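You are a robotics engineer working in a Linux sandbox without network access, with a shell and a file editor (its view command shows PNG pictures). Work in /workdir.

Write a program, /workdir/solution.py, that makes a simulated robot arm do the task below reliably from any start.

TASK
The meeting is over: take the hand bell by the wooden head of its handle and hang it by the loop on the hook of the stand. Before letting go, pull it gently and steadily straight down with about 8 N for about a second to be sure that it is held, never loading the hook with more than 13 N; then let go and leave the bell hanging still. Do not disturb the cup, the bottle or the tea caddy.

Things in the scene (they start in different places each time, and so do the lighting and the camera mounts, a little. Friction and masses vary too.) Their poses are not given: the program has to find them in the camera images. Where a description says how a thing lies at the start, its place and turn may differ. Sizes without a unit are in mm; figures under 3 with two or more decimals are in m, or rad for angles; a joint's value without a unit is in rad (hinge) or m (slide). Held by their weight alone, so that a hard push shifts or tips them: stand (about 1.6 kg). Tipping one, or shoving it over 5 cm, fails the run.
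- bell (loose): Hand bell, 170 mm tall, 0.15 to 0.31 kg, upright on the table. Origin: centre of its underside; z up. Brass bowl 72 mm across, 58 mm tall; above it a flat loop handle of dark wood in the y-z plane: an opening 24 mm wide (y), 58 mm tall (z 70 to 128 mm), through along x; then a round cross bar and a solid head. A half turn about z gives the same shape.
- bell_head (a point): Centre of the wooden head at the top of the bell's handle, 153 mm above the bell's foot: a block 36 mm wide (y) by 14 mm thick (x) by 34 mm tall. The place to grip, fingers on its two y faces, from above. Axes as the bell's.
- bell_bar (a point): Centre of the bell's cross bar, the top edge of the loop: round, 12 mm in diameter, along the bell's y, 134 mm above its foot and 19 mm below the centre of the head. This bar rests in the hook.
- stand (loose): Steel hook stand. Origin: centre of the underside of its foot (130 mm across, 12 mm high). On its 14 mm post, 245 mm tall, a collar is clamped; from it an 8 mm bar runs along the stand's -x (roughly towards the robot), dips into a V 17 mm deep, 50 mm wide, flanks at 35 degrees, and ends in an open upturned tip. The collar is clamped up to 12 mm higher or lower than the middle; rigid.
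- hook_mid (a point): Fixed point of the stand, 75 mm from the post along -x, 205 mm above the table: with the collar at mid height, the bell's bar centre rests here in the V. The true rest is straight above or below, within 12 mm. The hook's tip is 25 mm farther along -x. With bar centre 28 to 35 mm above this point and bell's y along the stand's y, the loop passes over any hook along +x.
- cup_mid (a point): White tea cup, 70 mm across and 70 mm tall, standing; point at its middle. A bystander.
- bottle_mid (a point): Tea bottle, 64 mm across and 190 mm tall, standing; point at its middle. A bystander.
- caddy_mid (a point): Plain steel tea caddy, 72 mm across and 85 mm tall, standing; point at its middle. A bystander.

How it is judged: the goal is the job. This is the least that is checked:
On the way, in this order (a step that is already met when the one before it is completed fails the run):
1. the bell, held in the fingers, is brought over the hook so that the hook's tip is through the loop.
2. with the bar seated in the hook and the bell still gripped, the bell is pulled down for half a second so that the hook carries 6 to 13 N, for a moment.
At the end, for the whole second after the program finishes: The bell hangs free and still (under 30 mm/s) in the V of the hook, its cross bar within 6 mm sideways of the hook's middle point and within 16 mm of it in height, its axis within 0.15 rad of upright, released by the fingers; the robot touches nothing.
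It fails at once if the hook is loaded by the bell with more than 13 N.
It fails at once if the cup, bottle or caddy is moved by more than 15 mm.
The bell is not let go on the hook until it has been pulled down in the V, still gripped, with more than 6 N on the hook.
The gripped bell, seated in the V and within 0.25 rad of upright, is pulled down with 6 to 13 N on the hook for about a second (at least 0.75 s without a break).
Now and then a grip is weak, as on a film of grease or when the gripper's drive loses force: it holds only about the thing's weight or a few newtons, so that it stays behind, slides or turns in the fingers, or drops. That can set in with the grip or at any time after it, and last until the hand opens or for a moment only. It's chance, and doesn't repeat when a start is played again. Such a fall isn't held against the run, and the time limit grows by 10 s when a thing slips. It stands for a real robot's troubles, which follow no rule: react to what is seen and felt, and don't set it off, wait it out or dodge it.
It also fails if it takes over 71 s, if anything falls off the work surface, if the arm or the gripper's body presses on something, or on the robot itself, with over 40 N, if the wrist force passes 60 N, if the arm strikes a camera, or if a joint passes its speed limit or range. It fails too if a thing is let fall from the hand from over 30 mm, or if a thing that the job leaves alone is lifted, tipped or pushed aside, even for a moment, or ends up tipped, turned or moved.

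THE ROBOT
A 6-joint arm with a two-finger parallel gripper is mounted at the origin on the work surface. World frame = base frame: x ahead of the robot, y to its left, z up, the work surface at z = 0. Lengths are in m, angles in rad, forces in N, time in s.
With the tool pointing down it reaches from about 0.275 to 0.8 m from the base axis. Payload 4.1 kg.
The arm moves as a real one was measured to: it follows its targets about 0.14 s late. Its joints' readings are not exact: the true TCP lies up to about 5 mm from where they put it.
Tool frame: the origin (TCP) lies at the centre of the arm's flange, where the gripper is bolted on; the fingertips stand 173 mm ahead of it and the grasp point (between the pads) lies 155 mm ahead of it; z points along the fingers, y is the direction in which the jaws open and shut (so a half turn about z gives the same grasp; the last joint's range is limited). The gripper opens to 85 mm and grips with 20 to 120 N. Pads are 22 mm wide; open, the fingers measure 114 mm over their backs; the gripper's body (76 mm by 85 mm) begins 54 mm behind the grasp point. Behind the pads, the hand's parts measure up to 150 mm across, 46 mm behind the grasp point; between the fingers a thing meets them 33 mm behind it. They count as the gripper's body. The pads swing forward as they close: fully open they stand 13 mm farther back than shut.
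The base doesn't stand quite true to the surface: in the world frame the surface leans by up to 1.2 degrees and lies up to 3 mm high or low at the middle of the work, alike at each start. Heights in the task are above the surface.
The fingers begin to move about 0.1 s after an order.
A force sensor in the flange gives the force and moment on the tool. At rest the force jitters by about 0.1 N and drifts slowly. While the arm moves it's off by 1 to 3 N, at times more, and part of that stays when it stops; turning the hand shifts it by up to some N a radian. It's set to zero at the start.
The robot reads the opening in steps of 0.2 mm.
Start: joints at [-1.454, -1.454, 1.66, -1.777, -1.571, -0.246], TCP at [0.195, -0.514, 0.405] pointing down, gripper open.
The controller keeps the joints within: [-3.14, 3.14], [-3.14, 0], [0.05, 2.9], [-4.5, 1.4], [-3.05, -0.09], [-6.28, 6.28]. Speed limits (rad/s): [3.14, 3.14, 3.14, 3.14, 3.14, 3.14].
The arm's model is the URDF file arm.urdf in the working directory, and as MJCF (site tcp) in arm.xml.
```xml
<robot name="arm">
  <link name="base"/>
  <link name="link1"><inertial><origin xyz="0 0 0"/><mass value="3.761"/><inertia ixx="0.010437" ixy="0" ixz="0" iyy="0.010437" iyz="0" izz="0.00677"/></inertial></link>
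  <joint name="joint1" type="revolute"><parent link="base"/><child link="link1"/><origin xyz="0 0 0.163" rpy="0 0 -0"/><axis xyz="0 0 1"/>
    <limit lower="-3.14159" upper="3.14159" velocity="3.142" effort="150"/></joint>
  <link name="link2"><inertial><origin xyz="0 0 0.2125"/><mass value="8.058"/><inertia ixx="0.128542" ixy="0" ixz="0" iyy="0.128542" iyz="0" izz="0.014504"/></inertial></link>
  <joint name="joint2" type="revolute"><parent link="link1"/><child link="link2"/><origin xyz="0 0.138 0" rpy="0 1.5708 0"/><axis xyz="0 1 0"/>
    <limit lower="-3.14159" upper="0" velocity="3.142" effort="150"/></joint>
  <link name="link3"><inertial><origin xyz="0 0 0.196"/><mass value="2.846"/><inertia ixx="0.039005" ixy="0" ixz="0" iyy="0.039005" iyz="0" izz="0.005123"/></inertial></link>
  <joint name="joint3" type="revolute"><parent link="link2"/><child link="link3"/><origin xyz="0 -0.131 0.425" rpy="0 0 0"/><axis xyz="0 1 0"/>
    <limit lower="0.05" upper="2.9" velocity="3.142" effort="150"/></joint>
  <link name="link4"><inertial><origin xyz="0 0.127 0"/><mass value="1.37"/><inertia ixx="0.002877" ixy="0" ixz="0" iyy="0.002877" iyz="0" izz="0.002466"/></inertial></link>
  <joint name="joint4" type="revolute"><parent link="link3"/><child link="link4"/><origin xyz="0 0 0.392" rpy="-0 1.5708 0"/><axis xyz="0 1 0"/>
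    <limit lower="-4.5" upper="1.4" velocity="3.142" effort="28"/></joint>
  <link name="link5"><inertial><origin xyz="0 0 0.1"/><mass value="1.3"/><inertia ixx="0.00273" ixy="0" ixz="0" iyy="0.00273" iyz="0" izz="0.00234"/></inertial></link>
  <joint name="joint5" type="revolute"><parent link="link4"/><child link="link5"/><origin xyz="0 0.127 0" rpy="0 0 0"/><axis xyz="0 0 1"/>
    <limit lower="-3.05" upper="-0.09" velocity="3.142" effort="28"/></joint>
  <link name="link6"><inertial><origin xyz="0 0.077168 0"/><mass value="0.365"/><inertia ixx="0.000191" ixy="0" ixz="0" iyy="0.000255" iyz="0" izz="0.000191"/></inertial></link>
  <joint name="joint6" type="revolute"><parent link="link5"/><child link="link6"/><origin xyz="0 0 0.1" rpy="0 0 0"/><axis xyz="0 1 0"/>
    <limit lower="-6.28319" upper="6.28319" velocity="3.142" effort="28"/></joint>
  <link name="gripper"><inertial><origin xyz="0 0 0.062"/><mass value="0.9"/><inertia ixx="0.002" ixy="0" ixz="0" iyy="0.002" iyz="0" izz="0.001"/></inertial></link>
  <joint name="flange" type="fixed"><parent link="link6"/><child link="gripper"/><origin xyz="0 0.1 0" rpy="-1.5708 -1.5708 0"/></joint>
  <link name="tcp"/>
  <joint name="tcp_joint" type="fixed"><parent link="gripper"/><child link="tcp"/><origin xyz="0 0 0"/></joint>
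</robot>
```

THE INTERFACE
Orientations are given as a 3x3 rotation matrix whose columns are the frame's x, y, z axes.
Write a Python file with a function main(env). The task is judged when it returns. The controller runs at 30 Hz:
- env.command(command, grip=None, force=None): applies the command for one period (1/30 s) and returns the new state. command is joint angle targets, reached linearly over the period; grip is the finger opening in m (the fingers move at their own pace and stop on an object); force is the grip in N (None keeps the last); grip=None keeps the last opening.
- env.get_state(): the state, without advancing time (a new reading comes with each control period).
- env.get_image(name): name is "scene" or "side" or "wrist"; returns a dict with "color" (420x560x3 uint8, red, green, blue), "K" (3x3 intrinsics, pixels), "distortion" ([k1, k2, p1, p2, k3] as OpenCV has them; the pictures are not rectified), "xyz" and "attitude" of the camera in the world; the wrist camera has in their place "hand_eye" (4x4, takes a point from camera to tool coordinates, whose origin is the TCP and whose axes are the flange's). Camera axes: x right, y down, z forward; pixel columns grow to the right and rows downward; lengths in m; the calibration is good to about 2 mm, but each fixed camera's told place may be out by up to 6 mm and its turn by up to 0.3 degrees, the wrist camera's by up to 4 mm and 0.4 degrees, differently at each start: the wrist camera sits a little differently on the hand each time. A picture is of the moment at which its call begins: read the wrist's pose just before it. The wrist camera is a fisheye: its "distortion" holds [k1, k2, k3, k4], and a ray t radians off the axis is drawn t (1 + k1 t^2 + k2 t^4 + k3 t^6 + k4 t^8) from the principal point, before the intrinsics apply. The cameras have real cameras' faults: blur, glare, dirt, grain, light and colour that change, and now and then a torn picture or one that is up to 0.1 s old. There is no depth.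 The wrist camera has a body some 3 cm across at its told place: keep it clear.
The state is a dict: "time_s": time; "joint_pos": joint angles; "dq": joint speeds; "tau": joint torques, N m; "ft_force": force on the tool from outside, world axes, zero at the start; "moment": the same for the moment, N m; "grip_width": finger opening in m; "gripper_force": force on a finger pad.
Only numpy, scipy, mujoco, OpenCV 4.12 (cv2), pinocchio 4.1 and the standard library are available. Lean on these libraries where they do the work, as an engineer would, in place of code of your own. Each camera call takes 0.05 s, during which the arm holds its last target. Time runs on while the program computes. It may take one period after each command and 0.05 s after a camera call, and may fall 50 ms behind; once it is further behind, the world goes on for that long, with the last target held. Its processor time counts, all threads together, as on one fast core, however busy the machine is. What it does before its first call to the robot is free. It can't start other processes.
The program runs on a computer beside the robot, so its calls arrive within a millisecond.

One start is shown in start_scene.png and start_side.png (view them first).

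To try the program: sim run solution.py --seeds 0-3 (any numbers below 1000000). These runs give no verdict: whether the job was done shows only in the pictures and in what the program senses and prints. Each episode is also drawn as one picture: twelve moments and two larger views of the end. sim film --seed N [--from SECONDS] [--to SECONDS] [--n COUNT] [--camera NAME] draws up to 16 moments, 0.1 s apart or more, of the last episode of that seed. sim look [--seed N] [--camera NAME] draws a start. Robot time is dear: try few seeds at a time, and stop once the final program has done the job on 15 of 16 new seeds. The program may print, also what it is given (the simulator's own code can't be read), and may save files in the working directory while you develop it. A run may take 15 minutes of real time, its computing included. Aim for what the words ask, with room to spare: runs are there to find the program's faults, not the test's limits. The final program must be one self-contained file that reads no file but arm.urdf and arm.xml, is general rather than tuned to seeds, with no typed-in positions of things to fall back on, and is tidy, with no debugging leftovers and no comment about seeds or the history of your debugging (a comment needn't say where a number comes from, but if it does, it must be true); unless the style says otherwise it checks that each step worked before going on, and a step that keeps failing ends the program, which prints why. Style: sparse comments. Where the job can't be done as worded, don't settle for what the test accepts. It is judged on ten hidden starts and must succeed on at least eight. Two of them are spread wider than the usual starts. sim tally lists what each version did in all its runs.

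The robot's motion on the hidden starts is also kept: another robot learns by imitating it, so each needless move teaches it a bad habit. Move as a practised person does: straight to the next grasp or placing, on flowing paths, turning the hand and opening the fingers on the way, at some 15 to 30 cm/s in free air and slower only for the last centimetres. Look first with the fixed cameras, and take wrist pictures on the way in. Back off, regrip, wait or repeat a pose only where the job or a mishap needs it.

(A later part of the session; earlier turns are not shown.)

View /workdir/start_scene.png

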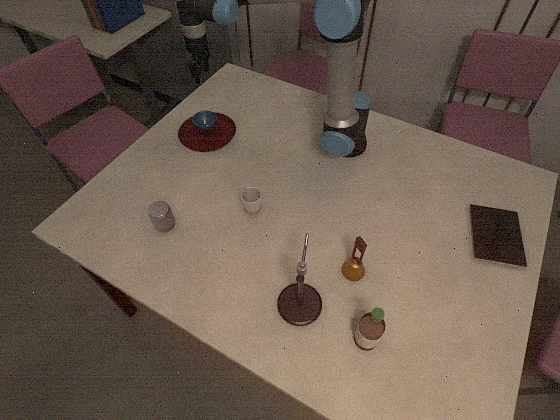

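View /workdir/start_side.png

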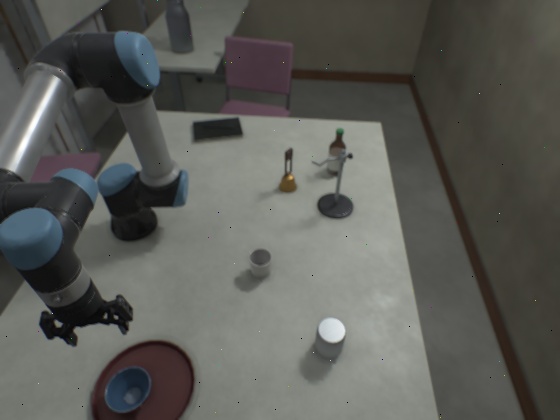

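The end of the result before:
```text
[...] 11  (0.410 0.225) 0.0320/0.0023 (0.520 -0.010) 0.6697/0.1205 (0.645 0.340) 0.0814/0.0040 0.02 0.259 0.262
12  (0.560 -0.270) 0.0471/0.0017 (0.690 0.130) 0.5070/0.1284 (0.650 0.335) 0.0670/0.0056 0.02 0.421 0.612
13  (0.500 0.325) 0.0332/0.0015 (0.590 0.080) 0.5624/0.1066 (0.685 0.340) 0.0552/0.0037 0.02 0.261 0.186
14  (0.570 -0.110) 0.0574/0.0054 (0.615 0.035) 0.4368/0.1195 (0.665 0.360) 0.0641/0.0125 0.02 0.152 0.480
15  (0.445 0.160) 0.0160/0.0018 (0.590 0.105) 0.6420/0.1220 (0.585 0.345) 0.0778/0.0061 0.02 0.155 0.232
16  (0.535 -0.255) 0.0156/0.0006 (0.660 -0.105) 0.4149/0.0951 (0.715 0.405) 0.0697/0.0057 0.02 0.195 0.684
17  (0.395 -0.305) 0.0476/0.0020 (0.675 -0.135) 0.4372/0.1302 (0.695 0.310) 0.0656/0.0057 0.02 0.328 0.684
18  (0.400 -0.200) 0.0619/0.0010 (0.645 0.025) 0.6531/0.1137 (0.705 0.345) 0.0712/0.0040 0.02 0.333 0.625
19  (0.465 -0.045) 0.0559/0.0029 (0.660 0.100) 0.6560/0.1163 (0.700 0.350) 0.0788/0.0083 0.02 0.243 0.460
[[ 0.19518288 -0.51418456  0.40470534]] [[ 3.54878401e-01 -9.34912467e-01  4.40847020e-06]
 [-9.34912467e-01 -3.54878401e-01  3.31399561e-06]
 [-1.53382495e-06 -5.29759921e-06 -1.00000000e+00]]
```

```bash
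cd /workdir; cat > dev/expl_tail.py <<'E'
import pickle,time
M=mujoco.MjModel.from_xml_path('arm.xml');D=mujoco.MjData(M)
def fk(q):
    D.qpos[:]=q; mujoco.mj_kinematics(M,D); return D.site_xpos[0].copy(),D.site_xmat[0].reshape(3,3).copy()
def ik(p,R,q):
    q=q.copy();J=np.zeros((6,6))
    for _ in range(6):
        p0,R0=fk(q); mujoco.mj_comPos(M,D); mujoco.mj_jacSite(M,D,J[:3],J[3:],0)
        q+=np.linalg.solve(J,np.r_[p-p0,Rotation.from_matrix(R@R0.T).as_rotvec()])
    return q
def main(env):
    shots=[env.get_image(c) for c in ('scene','side')]
    b,s,_=[peak(m) for m in survey([View(x) for x in shots])]
    q=env.get_state()['joint_pos']; p,R=fk(q); x=np.r_[p-.155*UP,np.arctan2(R[1,0],R[0,0])]
    pics=[];log=[]
    def pic(tag):
        st=env.get_state(); pics.append((tag,st,fk(st['joint_pos']),env.get_image('wrist'))); log.append((q,env.get_state()))
    def go(y,T,every=0,grip=.065):
        nonlocal x,q
        n=int(T*30)
        for i in range(1,n+1):
            u=i/n; z=x+(y-x)*(10*u**3-15*u**4+6*u**5)
            q=ik(z[:3]+.155*UP,rz(z[3])@np.diag([1,-1,-1.]),q); log.append((q,env.command(q,grip)))
            if every and i%every==0: pic('mv')
        x=y
        for i in range(12): log.append((q,env.command(q)))
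        pic('still')
    go(np.r_[b+.27*UP,0],3,10)
    go(np.r_[b+.21*UP,-.8],1.2)
    go(np.r_[b+.21*UP,.7],1.5)
    go(np.r_[s+[-.2,0,.29],0],2,15)
    go(np.r_[s+[-.14,0,.26],0],1)
    go(np.r_[s+[-.07,.15,.26],-1.3],2)
    go(np.r_[s+[-.07,0,.29],0],2)
    go(np.r_[s+[-.07,-.15,.26],1.3],2)
    pickle.dump((shots,pics,log,b,s),open('/workdir/data/expl.pkl','wb'))
E
cat dev/base.py dev/expl_tail.py > dev/expl.py; sim run dev/expl.py --seeds 2
cat > dev/t2.py <<'E'
import pickle,numpy as np,cv2
shots,pics,log,b,s=pickle.load(open('data/expl.pkl','rb'))
ims=[p[3]['color'][...,::-1] for p in pics if p[0]=='still']+[pics[5][3]['color'][...,::-1]]
cv2.imwrite('pics/w.png',np.vstack([np.hstack(ims[i:i+3]) for i in (0,3,6)]))
np.set_printoptions(precision=4,suppress=True,linewidth=200)
for q,s in log[:125]: print('%.4f %.4f %.4f %.3f'%(s['time_s'],q[0],s['joint_pos'][0],s['dq'][0]),s['ft_force'],s['moment'],s['grip_width'])
E
python dev/t2.py
```

View /workdir/pics/w.png

```text
seed 2: ran (20.35 s)
  peaks (forces smoothed over 0.04 s; joint_speed as a share of its limit): {'wrist_N': 1.64, 'joint_speed': 0.58}
seed 2 drawn, picture: /workdir/pics/film_23_2.png
1 run
0.1333 -1.4541 -1.4541 -0.000 [-0.0108 -0.0738 -0.1851] [0.002  0.0034 0.0054] 0.085407
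0.1667 -1.4541 -1.4541 -0.000 [-0.0376  0.1083 -0.0377] [-0.0034 -0.0019  0.0028] 0.085407
0.2000 -1.4539 -1.4541 0.000 [-0.2087 -0.2293 -0.391 ] [-0.0019 -0.0021  0.0043] 0.085407
0.2333 -1.4537 -1.4541 0.000 [-0.1017 -0.1018 -0.2907] [-0.0075 -0.0025  0.0034] 0.081921
0.2667 -1.4532 -1.4540 0.002 [ 0.1508 -0.2662 -0.0118] [-0.0077  0.0039 -0.0004] 0.077688
0.3000 -1.4526 -1.4539 0.005 [-0.0046 -0.2481 -0.1831] [-0.0052  0.008  -0.0001] 0.073206
0.3333 -1.4517 -1.4537 0.008 [ 0.0931 -0.3421 -0.3927] [-0.0076  0.0059  0.0093] 0.068724
0.3667 -1.4506 -1.4534 0.013 [-0.4625 -0.4985 -0.2432] [-0.0139  0.01    0.0071] 0.06548699999999999
0.4000 -1.4492 -1.4528 0.018 [-0.0368 -0.3906 -0.0781] [-0.0151  0.0183 -0.0008] 0.06498899999999999
0.4333 -1.4475 -1.4521 0.024 [-0.1972 -0.6159 -0.5202] [-0.0199  0.0171  0.0022] 0.06498899999999999
0.4833 -1.4475 -1.4506 0.033 [ 0.227   0.0641 -0.2236] [ 0.0026 -0.0041  0.0049] 0.06498899999999999
0.5167 -1.4454 -1.4496 0.027 [-0.2721 -0.7727 -0.3463] [ 0.0286 -0.0169  0.0082] 0.06498899999999999
0.5500 -1.4430 -1.4487 0.029 [-0.2214 -0.6501  0.6608] [-0.0209  0.0131  0.0037] 0.06498899999999999
0.5833 -1.4402 -1.4476 0.039 [ 0.1093 -0.5357  0.1792] [-0.0316  0.0227  0.0061] 0.06498899999999999
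0.6167 -1.4370 -1.4461 0.052 [-0.1069 -0.1797 -0.44  ] [-0.044   0.0267  0.0058] 0.06498899999999999
0.6500 -1.4333 -1.4441 0.063 [-0.6228 -0.0911 -0.1141] [-0.0434  0.0238 -0.0031] 0.06498899999999999
0.6833 -1.4293 -1.4418 0.077 [ 0.1276 -0.3094  0.2041] [-0.028   0.0311  0.0052] 0.06498899999999999
0.7167 -1.4247 -1.4391 0.090 [ 0.0321 -0.78    0.3499] [-0.0369  0.0308  0.0102] 0.06498899999999999
0.7500 -1.4197 -1.4358 0.103 [ 0.0957 -1.4291 -0.5635] [-0.0321  0.023   0.0135] 0.06498899999999999
0.7833 -1.4143 -1.4322 0.116 [-0.8918 -1.6285  0.3056] [-0.0294  0.0172  0.014 ] 0.06498899999999999
0.8167 -1.4083 -1.4281 0.130 [ 0.0407 -0.6785  1.1215] [-0.0313  0.0247  0.0153] 0.06498899999999999
0.8667 -1.4083 -1.4212 0.139 [ 0.5875 -0.8292 -0.0145] [ 0.0652 -0.0504  0.0107] 0.06498899999999999
0.9000 -1.4018 -1.4171 0.111 [ 0.5448 -0.2196  0.2866] [ 0.0938 -0.0786  0.0025] 0.06498899999999999
0.9333 -1.3948 -1.4134 0.108 [-0.9885 -1.4532 -0.2246] [-0.0291  0.0181  0.0126] 0.06498899999999999
0.9667 -1.3872 -1.4095 0.131 [-1.0313 -0.8798  1.5382] [-0.0717  0.0546  0.0061] 0.06498899999999999
1.0000 -1.3791 -1.4046 0.157 [-0.6915 -0.3438  0.7675] [-0.0738  0.049   0.0049] 0.06498899999999999
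1.0333 -1.3704 -1.3989 0.184 [-0.0125 -1.0221  0.5836] [-0.0614  0.0555  0.0145] 0.06498899999999999
1.0667 -1.3612 -1.3925 0.207 [-0.5817 -1.6415  0.8211] [-0.0519  0.0412  0.0022] 0.06498899999999999
1.1000 -1.3514 -1.3853 0.227 [-0.2222 -1.0075  0.2146] [-0.0428  0.028   0.0076] 0.06498899999999999
1.1333 -1.3409 -1.3773 0.247 [-0.1106 -1.959   1.0343] [-0.0376  0.0309  0.0081] 0.06498899999999999
1.1667 -1.3300 -1.3687 0.266 [-0.9117 -1.2282  0.3504] [-0.0384  0.026   0.0032] 0.06498899999999999
1.2000 -1.3184 -1.3595 0.284 [-1.4839 -0.3728 -0.3615] [-0.0423  0.0256 -0.0059] 0.06498899999999999
1.2500 -1.3184 -1.3449 0.288 [ 0.6591  0.3581 -0.9135] [ 0.1213 -0.0949  0.0006] 0.06498899999999999
1.2833 -1.3062 -1.3363 0.226 [ 0.9218 -0.657   0.0159] [ 0.1731 -0.1327  0.0025] 0.06498899999999999
1.3167 -1.2934 -1.3290 0.218 [-1.1135 -1.8863 -0.4289] [-0.0381  0.0292  0.003 ] 0.06498899999999999
1.3500 -1.2800 -1.3212 0.252 [-1.6226 -1.0425 -1.3804] [-0.0931  0.072   0.0026] 0.06498899999999999
1.3833 -1.2661 -1.3121 0.294 [-0.2259 -1.1619 -1.8421] [-0.0915  0.0678 -0.0011] 0.06498899999999999
1.4167 -1.2515 -1.3016 0.333 [ 0.8223 -1.8966 -3.3   ] [-0.0694  0.0431  0.0052] 0.06498899999999999
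1.4500 -1.2364 -1.2900 0.366 [-0.1998 -0.1104 -1.6382] [-0.0523  0.044   0.0009] 0.06498899999999999
1.4833 -1.2207 -1.2773 0.393 [ 0.8635 -0.7007 -2.0185] [-0.0436  0.0279 -0.0006] 0.06498899999999999
1.5167 -1.2045 -1.2638 0.418 [ 1.4135  0.6639 -1.09  ] [-0.0346  0.0334 -0.0023] 0.06498899999999999
1.5500 -1.1878 -1.2495 0.438 [ 0.3259  0.6042 -1.1865] [-0.0226  0.0182  0.001 ] 0.06498899999999999
1.5833 -1.1706 -1.2346 0.456 [-0.4194  1.522  -0.1967] [-0.0244  0.0131  0.0012] 0.06498899999999999
1.6333 -1.1706 -1.2115 0.446 [ 1.4637  0.911  -0.8371] [ 0.1741 -0.1441  0.0034] 0.06498899999999999
1.6667 -1.1529 -1.1982 0.348 [-0.0758  2.4681 -0.7366] [ 0.2208 -0.1721 -0.0067] 0.06498899999999999
1.7000 -1.1348 -1.1871 0.332 [-0.1562 -0.3491 -0.7999] [-0.0368  0.0209 -0.0069] 0.06498899999999999
1.7333 -1.1163 -1.1754 0.375 [-0.7567 -0.4063 -0.8103] [-0.1015  0.0713 -0.0181] 0.06498899999999999
1.7667 -1.0975 -1.1620 0.425 [ 0.1134 -1.0295 -1.218 ] [-0.0839  0.0605 -0.0025] 0.06498899999999999
1.8000 -1.0783 -1.1471 0.471 [-0.7021  0.0326 -0.3869] [-0.0779  0.048  -0.0043] 0.06498899999999999
1.8333 -1.0589 -1.1308 0.505 [ 1.1638  0.0728 -1.1525] [-0.0424  0.0267 -0.0035] 0.06498899999999999
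1.8667 -1.0393 -1.1135 0.531 [ 0.231  -0.3988 -0.2591] [-0.0312  0.0145 -0.0031] 0.06498899999999999
1.9000 -1.0195 -1.0954 0.551 [-0.8309  0.1813  2.169 ] [-0.0256  0.0082 -0.0187] 0.06498899999999999
1.9333 -0.9996 -1.0768 0.564 [-2.3436  0.6723 -0.4394] [-0.0118 -0.0037 -0.011 ] 0.06498899999999999
1.9667 -0.9797 -1.0578 0.575 [0.2213 1.873  0.3417] [-0.0074  0.0027 -0.0145] 0.06498899999999999
2.0167 -0.9797 -1.0293 0.542 [-0.3872  3.6721 -0.3573] [ 0.1954 -0.1519 -0.0077] 0.06498899999999999
2.0500 -0.9598 -1.0132 0.422 [1.6034 1.727  0.2016] [ 0.2421 -0.1631 -0.0061] 0.06498899999999999
2.0833 -0.9400 -0.9998 0.395 [ 0.1215  1.0222 -0.2594] [-0.027   0.0217 -0.0158] 0.06498899999999999
2.1167 -0.9204 -0.9861 0.432 [-0.5418  1.2068 -0.9769] [-0.0839  0.0581 -0.0194] 0.06498899999999999
2.1500 -0.9009 -0.9709 0.478 [-0.9166  0.1066 -0.5771] [-0.0786  0.0529 -0.0158] 0.06498899999999999
2.1833 -0.8817 -0.9544 0.514 [ 0.4075  3.4621 -0.2262] [-0.0609  0.0324 -0.0161] 0.06498899999999999
2.2167 -0.8627 -0.9368 0.538 [-0.2846  2.0556 -0.9863] [-0.0378  0.0194 -0.0187] 0.06498899999999999
2.2500 -0.8442 -0.9186 0.552 [-1.6827  0.3916  0.2306] [-0.016   0.0028 -0.0176] 0.06498899999999999
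2.2833 -0.8261 -0.9002 0.557 [ 1.7427  0.7688 -0.3759] [-0.0076 -0.0022 -0.0123] 0.06498899999999999
2.3167 -0.8084 -0.8816 0.555 [ 0.4362  1.5201 -0.4656] [-0.0027 -0.0108 -0.012 ] 0.06498899999999999
2.3500 -0.7912 -0.8632 0.550 [0.1685 2.595  0.0759] [ 0.015  -0.0176 -0.0069] 0.06498899999999999
2.4000 -0.7912 -0.8363 0.499 [-0.4646  3.5177  0.4477] [ 0.1657 -0.1407 -0.0066] 0.06498899999999999
2.4333 -0.7746 -0.8217 0.384 [-0.2109  3.2054 -0.1647] [ 0.2091 -0.1523 -0.0151] 0.06498899999999999
2.4667 -0.7586 -0.8096 0.352 [-0.4828  1.1187 -0.8292] [-0.0034  0.0038 -0.0089] 0.06498899999999999
2.5000 -0.7432 -0.7976 0.372 [-0.6985  0.9562 -0.4074] [-0.0508  0.0344 -0.0111] 0.06498899999999999
2.5333 -0.7284 -0.7847 0.399 [-0.6321  1.491   0.0914] [-0.0429  0.0219 -0.0178] 0.06498899999999999
2.5667 -0.7143 -0.7711 0.416 [-0.4346  1.0534  0.8251] [-0.0315  0.0039 -0.0158] 0.06498899999999999
2.6000 -0.7009 -0.7570 0.424 [0.0629 1.4578 0.554 ] [-0.013  -0.0024 -0.0054] 0.06498899999999999
2.6333 -0.6882 -0.7430 0.421 [-0.1095  0.672   0.1699] [ 0.0079 -0.0089  0.0027] 0.06498899999999999
2.6667 -0.6763 -0.7291 0.414 [-1.8298  2.0804 -0.7857] [ 0.0108 -0.025  -0.0197] 0.06498899999999999
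2.7000 -0.6651 -0.7155 0.399 [-0.6791  1.4215  0.0035] [ 0.0172 -0.0131 -0.0038] 0.06498899999999999
2.7333 -0.6546 -0.7024 0.382 [ 1.1691  3.0528 -2.0516] [ 0.0274 -0.024  -0.0021] 0.06498899999999999
2.7833 -0.6546 -0.6842 0.332 [ 0.2174  3.5505 -1.8505] [ 0.1199 -0.1027 -0.0114] 0.06498899999999999
2.8167 -0.6449 -0.6745 0.253 [-1.1317  2.1394 -1.1625] [ 0.1343 -0.1091 -0.0219] 0.06498899999999999
2.8500 -0.6359 -0.6667 0.224 [-1.2787  2.584  -0.5175] [ 0.0183 -0.0177 -0.0175] 0.06498899999999999
2.8833 -0.6276 -0.6591 0.228 [-1.5844  2.7398 -0.6361] [-0.0191  0.002  -0.0183] 0.06498899999999999
2.9167 -0.6201 -0.6515 0.234 [-0.5315  2.5567 -0.3145] [-0.0117  0.0048 -0.0072] 0.06498899999999999
2.9500 -0.6133 -0.6437 0.235 [-0.7306  1.4204  0.1246] [-0.007  -0.009  -0.0111] 0.06498899999999999
2.9833 -0.6072 -0.6359 0.229 [-0.3005  1.785  -0.1847] [ 0.018  -0.0157 -0.005 ] 0.06498899999999999
3.0167 -0.6018 -0.6284 0.218 [-0.2337  1.7031 -0.1122] [ 0.0088 -0.0257 -0.0071] 0.06498899999999999
3.0500 -0.5970 -0.6214 0.204 [-0.4701  1.1026  0.3377] [ 0.0217 -0.0383 -0.0163] 0.06498899999999999
3.0833 -0.5929 -0.6148 0.188 [ 0.0556  2.2395 -0.1091] [ 0.0314 -0.025  -0.003 ] 0.06498899999999999
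3.1167 -0.5893 -0.6089 0.170 [0.0139 2.7026 0.0865] [ 0.0251 -0.0291 -0.0069] 0.06498899999999999
3.1667 -0.5893 -0.6011 0.136 [0.276  2.7532 0.0885] [ 0.0552 -0.06   -0.013 ] 0.06498899999999999
3.2000 -0.5864 -0.5972 0.101 [-0.6405  2.1601  0.316 ] [ 0.0534 -0.0551 -0.0105] 0.06498899999999999
3.2333 -0.5839 -0.5941 0.083 [-0.3634  0.9335 -0.0828] [ 0.0163 -0.0234 -0.0136] 0.06498899999999999
3.2667 -0.5820 -0.5914 0.077 [-0.7413  1.7464  0.0432] [ 0.002  -0.0121 -0.0117] 0.06498899999999999
3.3000 -0.5805 -0.5890 0.072 [-0.1312  1.5248  0.2652] [ 0.0029 -0.0216 -0.0125] 0.06498899999999999
3.3333 -0.5794 -0.5866 0.066 [-0.0077  1.8402  0.2888] [ 0.0034 -0.0188 -0.0097] 0.06498899999999999
3.3667 -0.5787 -0.5846 0.057 [-0.1082  2.2334  0.1498] [ 0.009  -0.0191  0.0014] 0.06498899999999999
3.4000 -0.5782 -0.5829 0.048 [-0.0405  2.2295 -0.0662] [ 0.0135 -0.0181 -0.0013] 0.06498899999999999
3.4333 -0.5780 -0.5815 0.039 [-0.2356  2.3522 -0.1444] [ 0.0144 -0.0261 -0.0123] 0.06498899999999999
3.4667 -0.5779 -0.5804 0.029 [-0.6247  2.0623  0.0588] [ 0.0085 -0.0195 -0.0103] 0.06498899999999999
3.5000 -0.5779 -0.5795 0.021 [-0.3675  1.7926  0.2886] [ 0.0075 -0.0214 -0.0044] 0.06498899999999999
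3.5500 -0.5779 -0.5787 0.012 [-0.2066  1.6818  0.303 ] [-0.0025 -0.0191 -0.0091] 0.06498899999999999
3.5833 -0.5779 -0.5784 0.008 [-0.5139  1.6319  0.1882] [-0.0072 -0.0098 -0.0085] 0.06498899999999999
3.6167 -0.5779 -0.5782 0.005 [-0.4359  1.7866  0.5964] [-0.0082 -0.0081 -0.0021] 0.06498899999999999
3.6500 -0.5779 -0.5781 0.004 [-0.4195  1.6045  0.2016] [-0.0083 -0.0071 -0.0026] 0.06498899999999999
3.6833 -0.5779 -0.5780 0.002 [-0.572   1.3573  0.5834] [-0.0083 -0.0143 -0.0038] 0.06498899999999999
3.7167 -0.5779 -0.5779 0.001 [-0.6164  1.5414  0.3864] [-0.007  -0.0045 -0.0071] 0.06498899999999999
3.7500 -0.5779 -0.5779 0.001 [-0.6193  1.8207  0.6629] [-0.0135 -0.0081 -0.0063] 0.06498899999999999
3.7833 -0.5779 -0.5779 0.000 [-0.5838  1.8633  0.3316] [-0.011  -0.0054 -0.0029] 0.06498899999999999
3.8167 -0.5779 -0.5779 0.000 [-0.5576  1.6909  0.469 ] [-0.005  -0.0119 -0.0085] 0.06498899999999999
3.8500 -0.5779 -0.5779 -0.000 [-0.4207  1.8813  0.5526] [-0.0179 -0.0063 -0.0093] 0.06498899999999999
3.8833 -0.5779 -0.5778 0.000 [-0.5573  1.774   0.6105] [-0.0089 -0.0072 -0.0098] 0.06498899999999999
3.9167 -0.5779 -0.5778 0.000 [-0.7649  1.7279  0.2912] [-0.0115 -0.0113 -0.0051] 0.06498899999999999
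3.9500 -0.5779 -0.5779 0.000 [-0.4209  1.8592  0.6478] [-0.0116 -0.0095 -0.0121] 0.06498899999999999
4.0000 -0.5779 -0.5779 -0.000 [-0.3995  1.8553  0.6496] [-0.0152 -0.0087 -0.0109] 0.06498899999999999
4.0333 -0.5779 -0.5778 0.000 [-0.5441  1.829   0.4274] [-0.0137 -0.0064 -0.011 ] 0.06498899999999999
4.0667 -0.5779 -0.5779 -0.000 [-0.1817  1.6159  0.4316] [-0.0121 -0.0038 -0.0098] 0.06498899999999999
4.1000 -0.5779 -0.5778 0.000 [-0.3476  1.508   0.3948] [-0.0087 -0.0093 -0.0095] 0.06498899999999999
4.1333 -0.5779 -0.5779 0.000 [-0.554   1.8276  0.6648] [-0.0117 -0.0094 -0.0135] 0.06498899999999999
4.1667 -0.5779 -0.5779 0.000 [-1.2564  1.6796  0.336 ] [-0.0143 -0.0033 -0.0137] 0.06498899999999999
4.2000 -0.5779 -0.5779 -0.001 [-1.0246  2.0443  0.9167] [-0.017  -0.0113 -0.0125] 0.06498899999999999
4.2333 -0.5779 -0.5779 -0.000 [-0.9933  2.231   0.9855] [-0.0219 -0.0041 -0.01  ] 0.06498899999999999
4.2667 -0.5779 -0.5779 0.001 [0.4371 2.2399 0.3466] [-0.0067 -0.007  -0.0033] 0.06498899999999999
4.3000 -0.5779 -0.5779 0.000 [0.3731 2.1413 0.3775] [-0.0114 -0.0057 -0.0005] 0.06498899999999999
4.3333 -0.5779 -0.5779 0.000 [0.9501 2.3464 0.239 ] [-0.0114 -0.0026  0.0058] 0.06498899999999999
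4.3667 -0.5779 -0.5779 -0.000 [-0.8877  2.3418  0.6022] [-0.0156  0.0037 -0.0042] 0.06498899999999999
4.4000 -0.5779 -0.5779 0.000 [-0.3448  2.5702  0.4624] [-0.0221  0.0005  0.0022] 0.06498899999999999
4.4333 -0.5779 -0.5779 0.000 [-0.6714  2.4688  0.6336] [-0.0208 -0.0037 -0.0209] 0.06498899999999999
```

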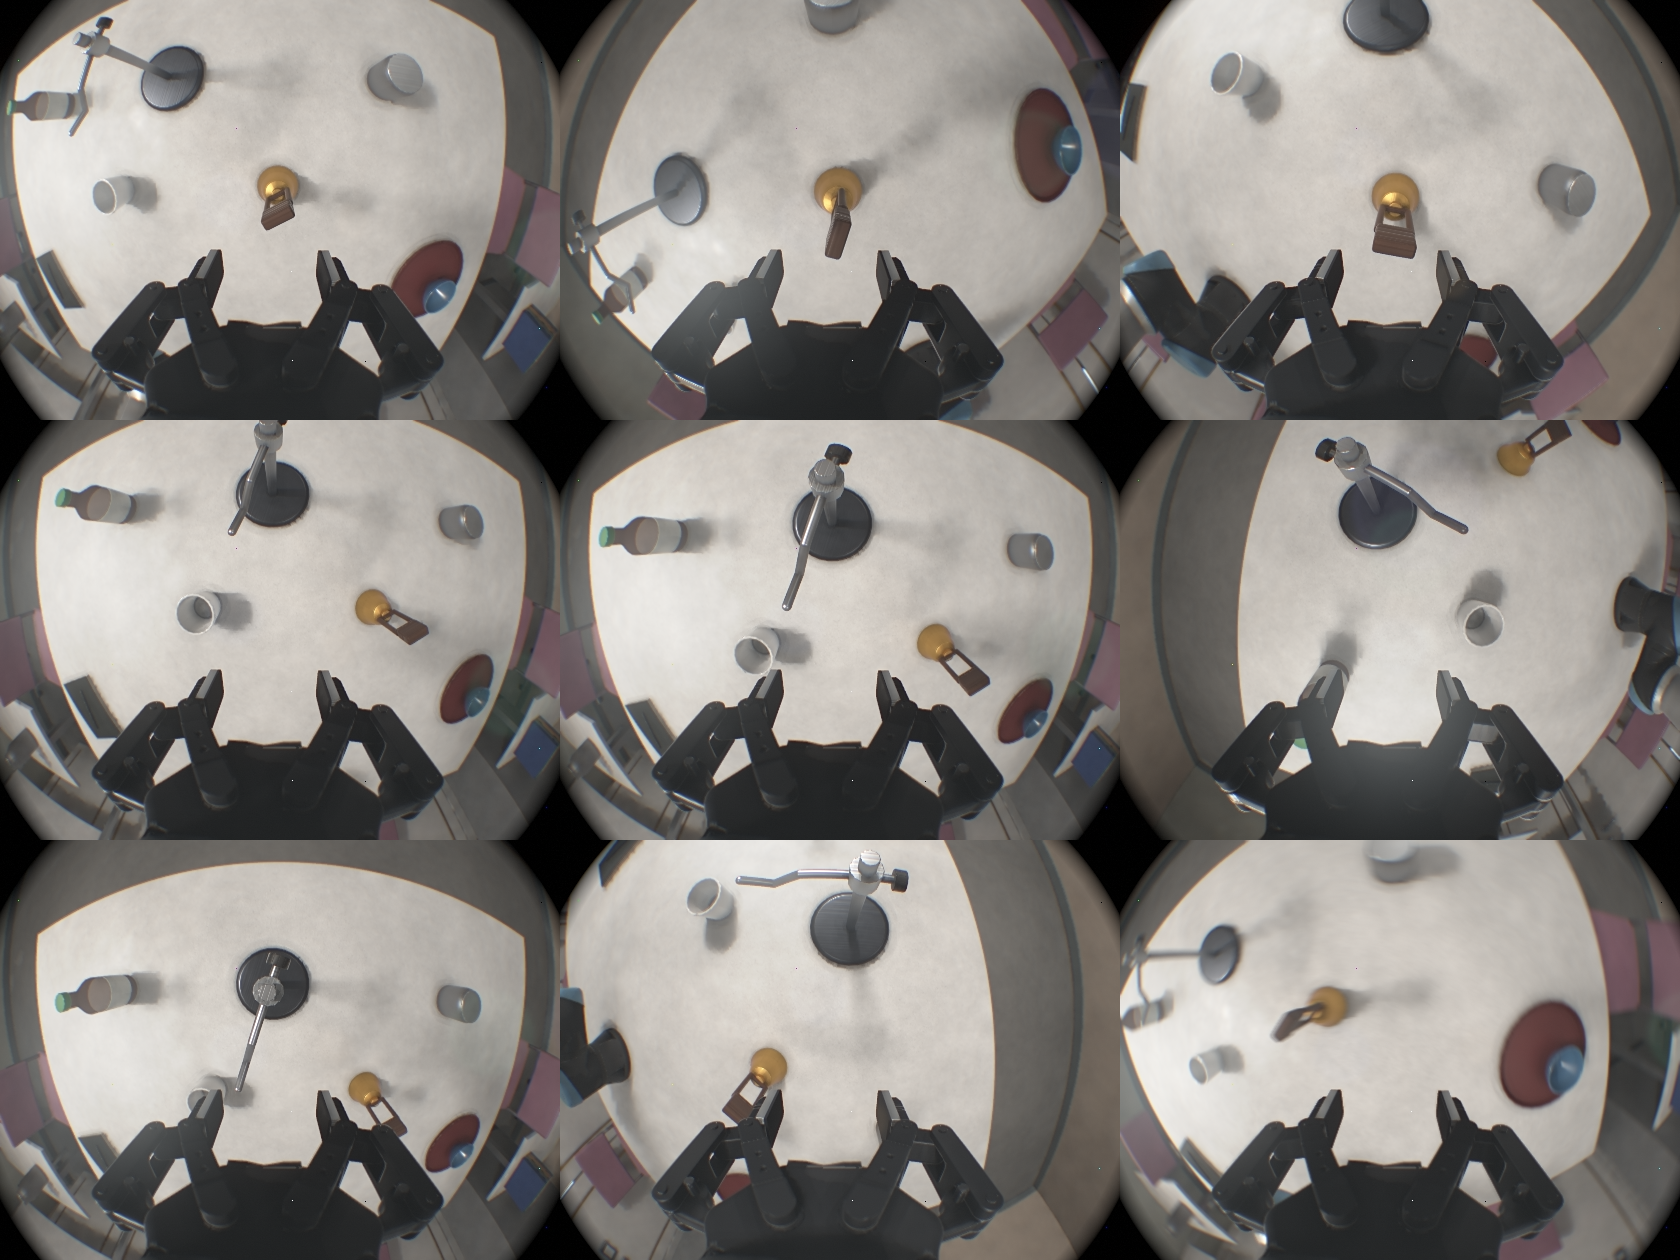

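```bash
cd /workdir; python -c "
import cv2,numpy as np
im=cv2.imread('pics/w.png')
c=lambda x,y,w,h,f:cv2.resize(im[y:y+h,x:x+w],None,fx=f,fy=f,interpolation=cv2.INTER_CUBIC)
cv2.imwrite('pics/z.png',np.vstack([np.hstack([c(720,840,200,130,4),c(1290,425,200,130,4)]),np.hstack([c(1355,160,80,110,5),c(910,605,80,110,5),c(800,160,80,110,5),c(1495,420,80,110,5)])]))"
```

View /workdir/pics/z.png

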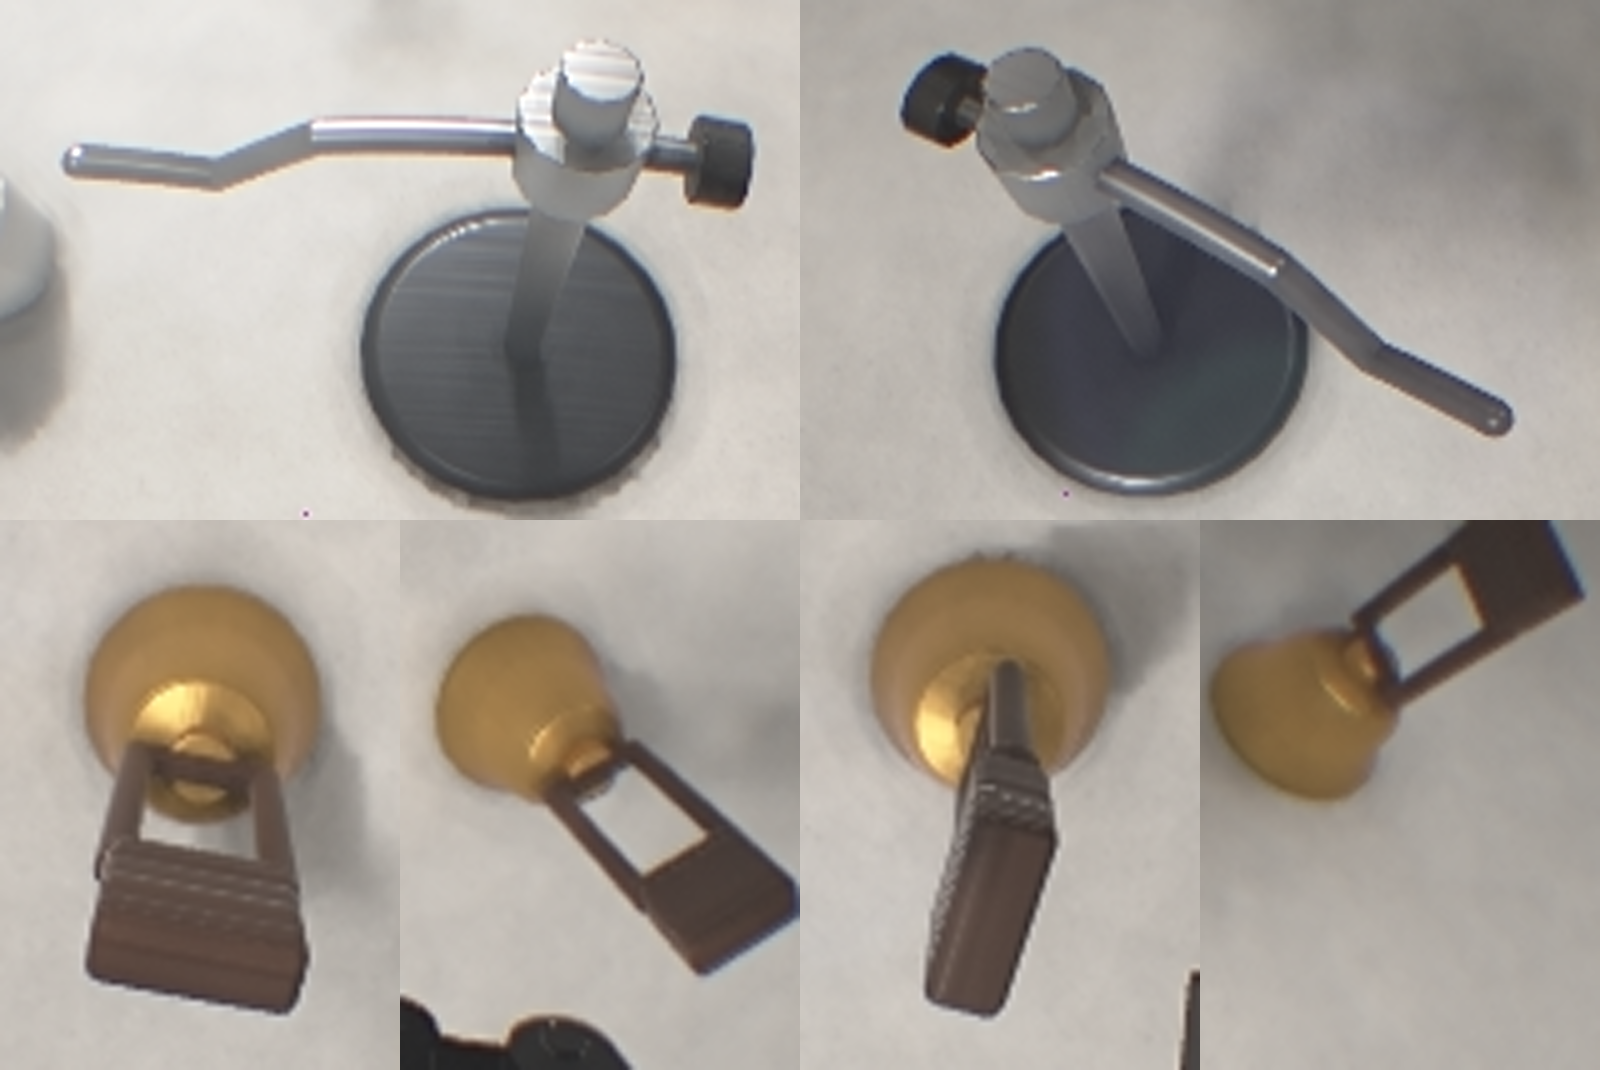

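```bash
cd /workdir; cat > dev/fit.py <<'E'
from base import *
from scipy.ndimage import gaussian_filter1d
def rod(a,b,ra,rb=None,n=16):
    a,b=np.array(a,float),np.array(b,float); d=unit(b-a)
    u=unit(np.cross(d,[.3,.5,.8])); t=np.arange(n)[:,None]*2*np.pi/n
    c=np.cos(t)*u+np.sin(t)*np.cross(d,u)
    return np.vstack([a+ra*c,b+(ra if rb is None else rb)*c])/1000
def box(c,s,bev=0):
    g=np.array([[x,y,z] for x in(-1,1) for y in(-1,1) for z in(-1,1)])
    return np.vstack([c+g*(np.array(s)/2-bev*(1-e)) for e in np.eye(3)])/1000
def outline(parts,eye,step):
    z=unit(np.mean([p.mean(0) for p in parts],0)-eye); x=unit(np.cross(z,[.6,.8,0])); B=np.stack([x,np.cross(z,x),z],1)
    P,N,own,planes=[],[],[],[]
    for i,v in enumerate(parts):
        c=(v-eye)@B
        a=v[cv2.convexHull((c[:,:2]/c[:,2:]*1000).astype(np.float32),returnPoints=False)[:,0]]
        d=np.roll(a,-1,0)-a; n=unit(np.cross(d,a-eye)); L=np.linalg.norm(d,axis=1); end=np.cumsum(L)
        s=np.arange(.0005,end[-1],step*c[:,2].mean()); k=np.searchsorted(end,s)
        P.append(a[k]+d[k]*(1-(end[k]-s)/L[k])[:,None]);N.append(n[k]);own.append(np.full(len(k),i));planes.append(n)
    P,N,own=np.vstack(P),np.vstack(N),np.concatenate(own)
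    ray=unit(P-eye)+.004*N
    cov=np.array([((ray@n.T).max(1)<0)&(own!=i) for i,n in enumerate(planes)])
    keep=~cov.any(0)
    return P[keep],N[keep],own[keep]
def draw(v,P,f=4,r=None):
    uv=v.project(P); c=(uv.min(0)+uv.max(0))/2; r=r or max(np.ptp(uv,axis=0))/2+8; f=200/r
    A=np.array([[f,0,200-f*c[0]],[0,f,200-f*c[1]]]); im=cv2.warpAffine(v.color[...,::-1].copy(),A,(400,400),flags=cv2.INTER_CUBIC)
    for p in uv*f+A[:,2]: cv2.circle(im,(int(p[0]*16),int(p[1]*16)),16,(0,255,0),-1,cv2.LINE_AA,4)
    return im
def sheet(ims,fn,n=4):
    ims=ims+[ims[0]*0]*(-len(ims)%n); cv2.imwrite(fn,np.vstack([np.hstack(ims[i:i+n]) for i in range(0,len(ims),n)]))
E
cat > dev/shape.py <<'E'
import sys,pickle; sys.path.insert(0,'dev')
from fit import *
np.set_printoptions(precision=2,suppress=True,linewidth=200)
shots,pics,log,b,s=pickle.load(open('data/expl.pkl','rb'))
V=[View(p[3],p[2]) for p in pics if p[0]=='still']
from scipy.optimize import least_squares
def tri(obs):
    r=least_squares(lambda x:np.concatenate([V[i].project(x)-np.array([u-560*(i%3),v-420*(i//3)]) for i,u,v in obs]),s+[0,0,.1]); print(r.x*1000,r.fun); return r.x
tip=tri([(0,72,132),(3,232,532),(4,786.5,606),(5,1464,529),(6,239,1088),(7,739.5,880)])
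top=tri([(4,826,468),(5,1346.5,445),(7,870,858)])
foot=tri([(0,173,77),(1,681,189),(3,273,493),(4,832.5,524),(5,1378,514),(6,272.5,983.5),(7,849.5,928.5)])
vee=tri([(0,80,103),(5,1433,514),(7,773.5,883),(4,800,574)])
kn=tri([(5,1408,491.5),(7,798,874),(0,77,88)])
knob=tri([(0,104,22),(4,838,454),(5,1326,450),(7,900,880)])
tri([(0,278,187),(1,837.5,191),(2,1395,196),(3,372,607)])
E
python dev/shape.py
```

```text
[566.49  79.1  206.51] [ 1.26  0.63 -0.16  0.72  0.04 -1.23  0.7  -1.7  -1.7  -1.5  -1.7  -0.64]
[665.8   46.76 234.38] [-0.84 -0.79 -0.33 -0.52 -0.93  1.13]
[662.58  47.66 -12.87] [-0.3   1.08  0.95 -1.17 -1.06  1.17 -0.96 -1.44 -0.1  -3.75 -0.59 -1.06 -1.92 -1.21]
[592.49  71.18 193.62] [ 4.58  5.8   0.22 -3.69 -1.36 -3.   -2.11 -3.24]
[615.66  64.68 207.89] [ 0.9  -0.79 -1.01 -3.4   3.88 -0.71]
[692.08  39.08 205.02] [ 2.93 -0.79 -1.1  -1.69  0.57 -1.32 -2.12 -1.39]
[ 454.8  -146.43    5.19] [-1.1  -1.42  0.72 -0.85 -1.32  0.2   1.07  0.44]
```

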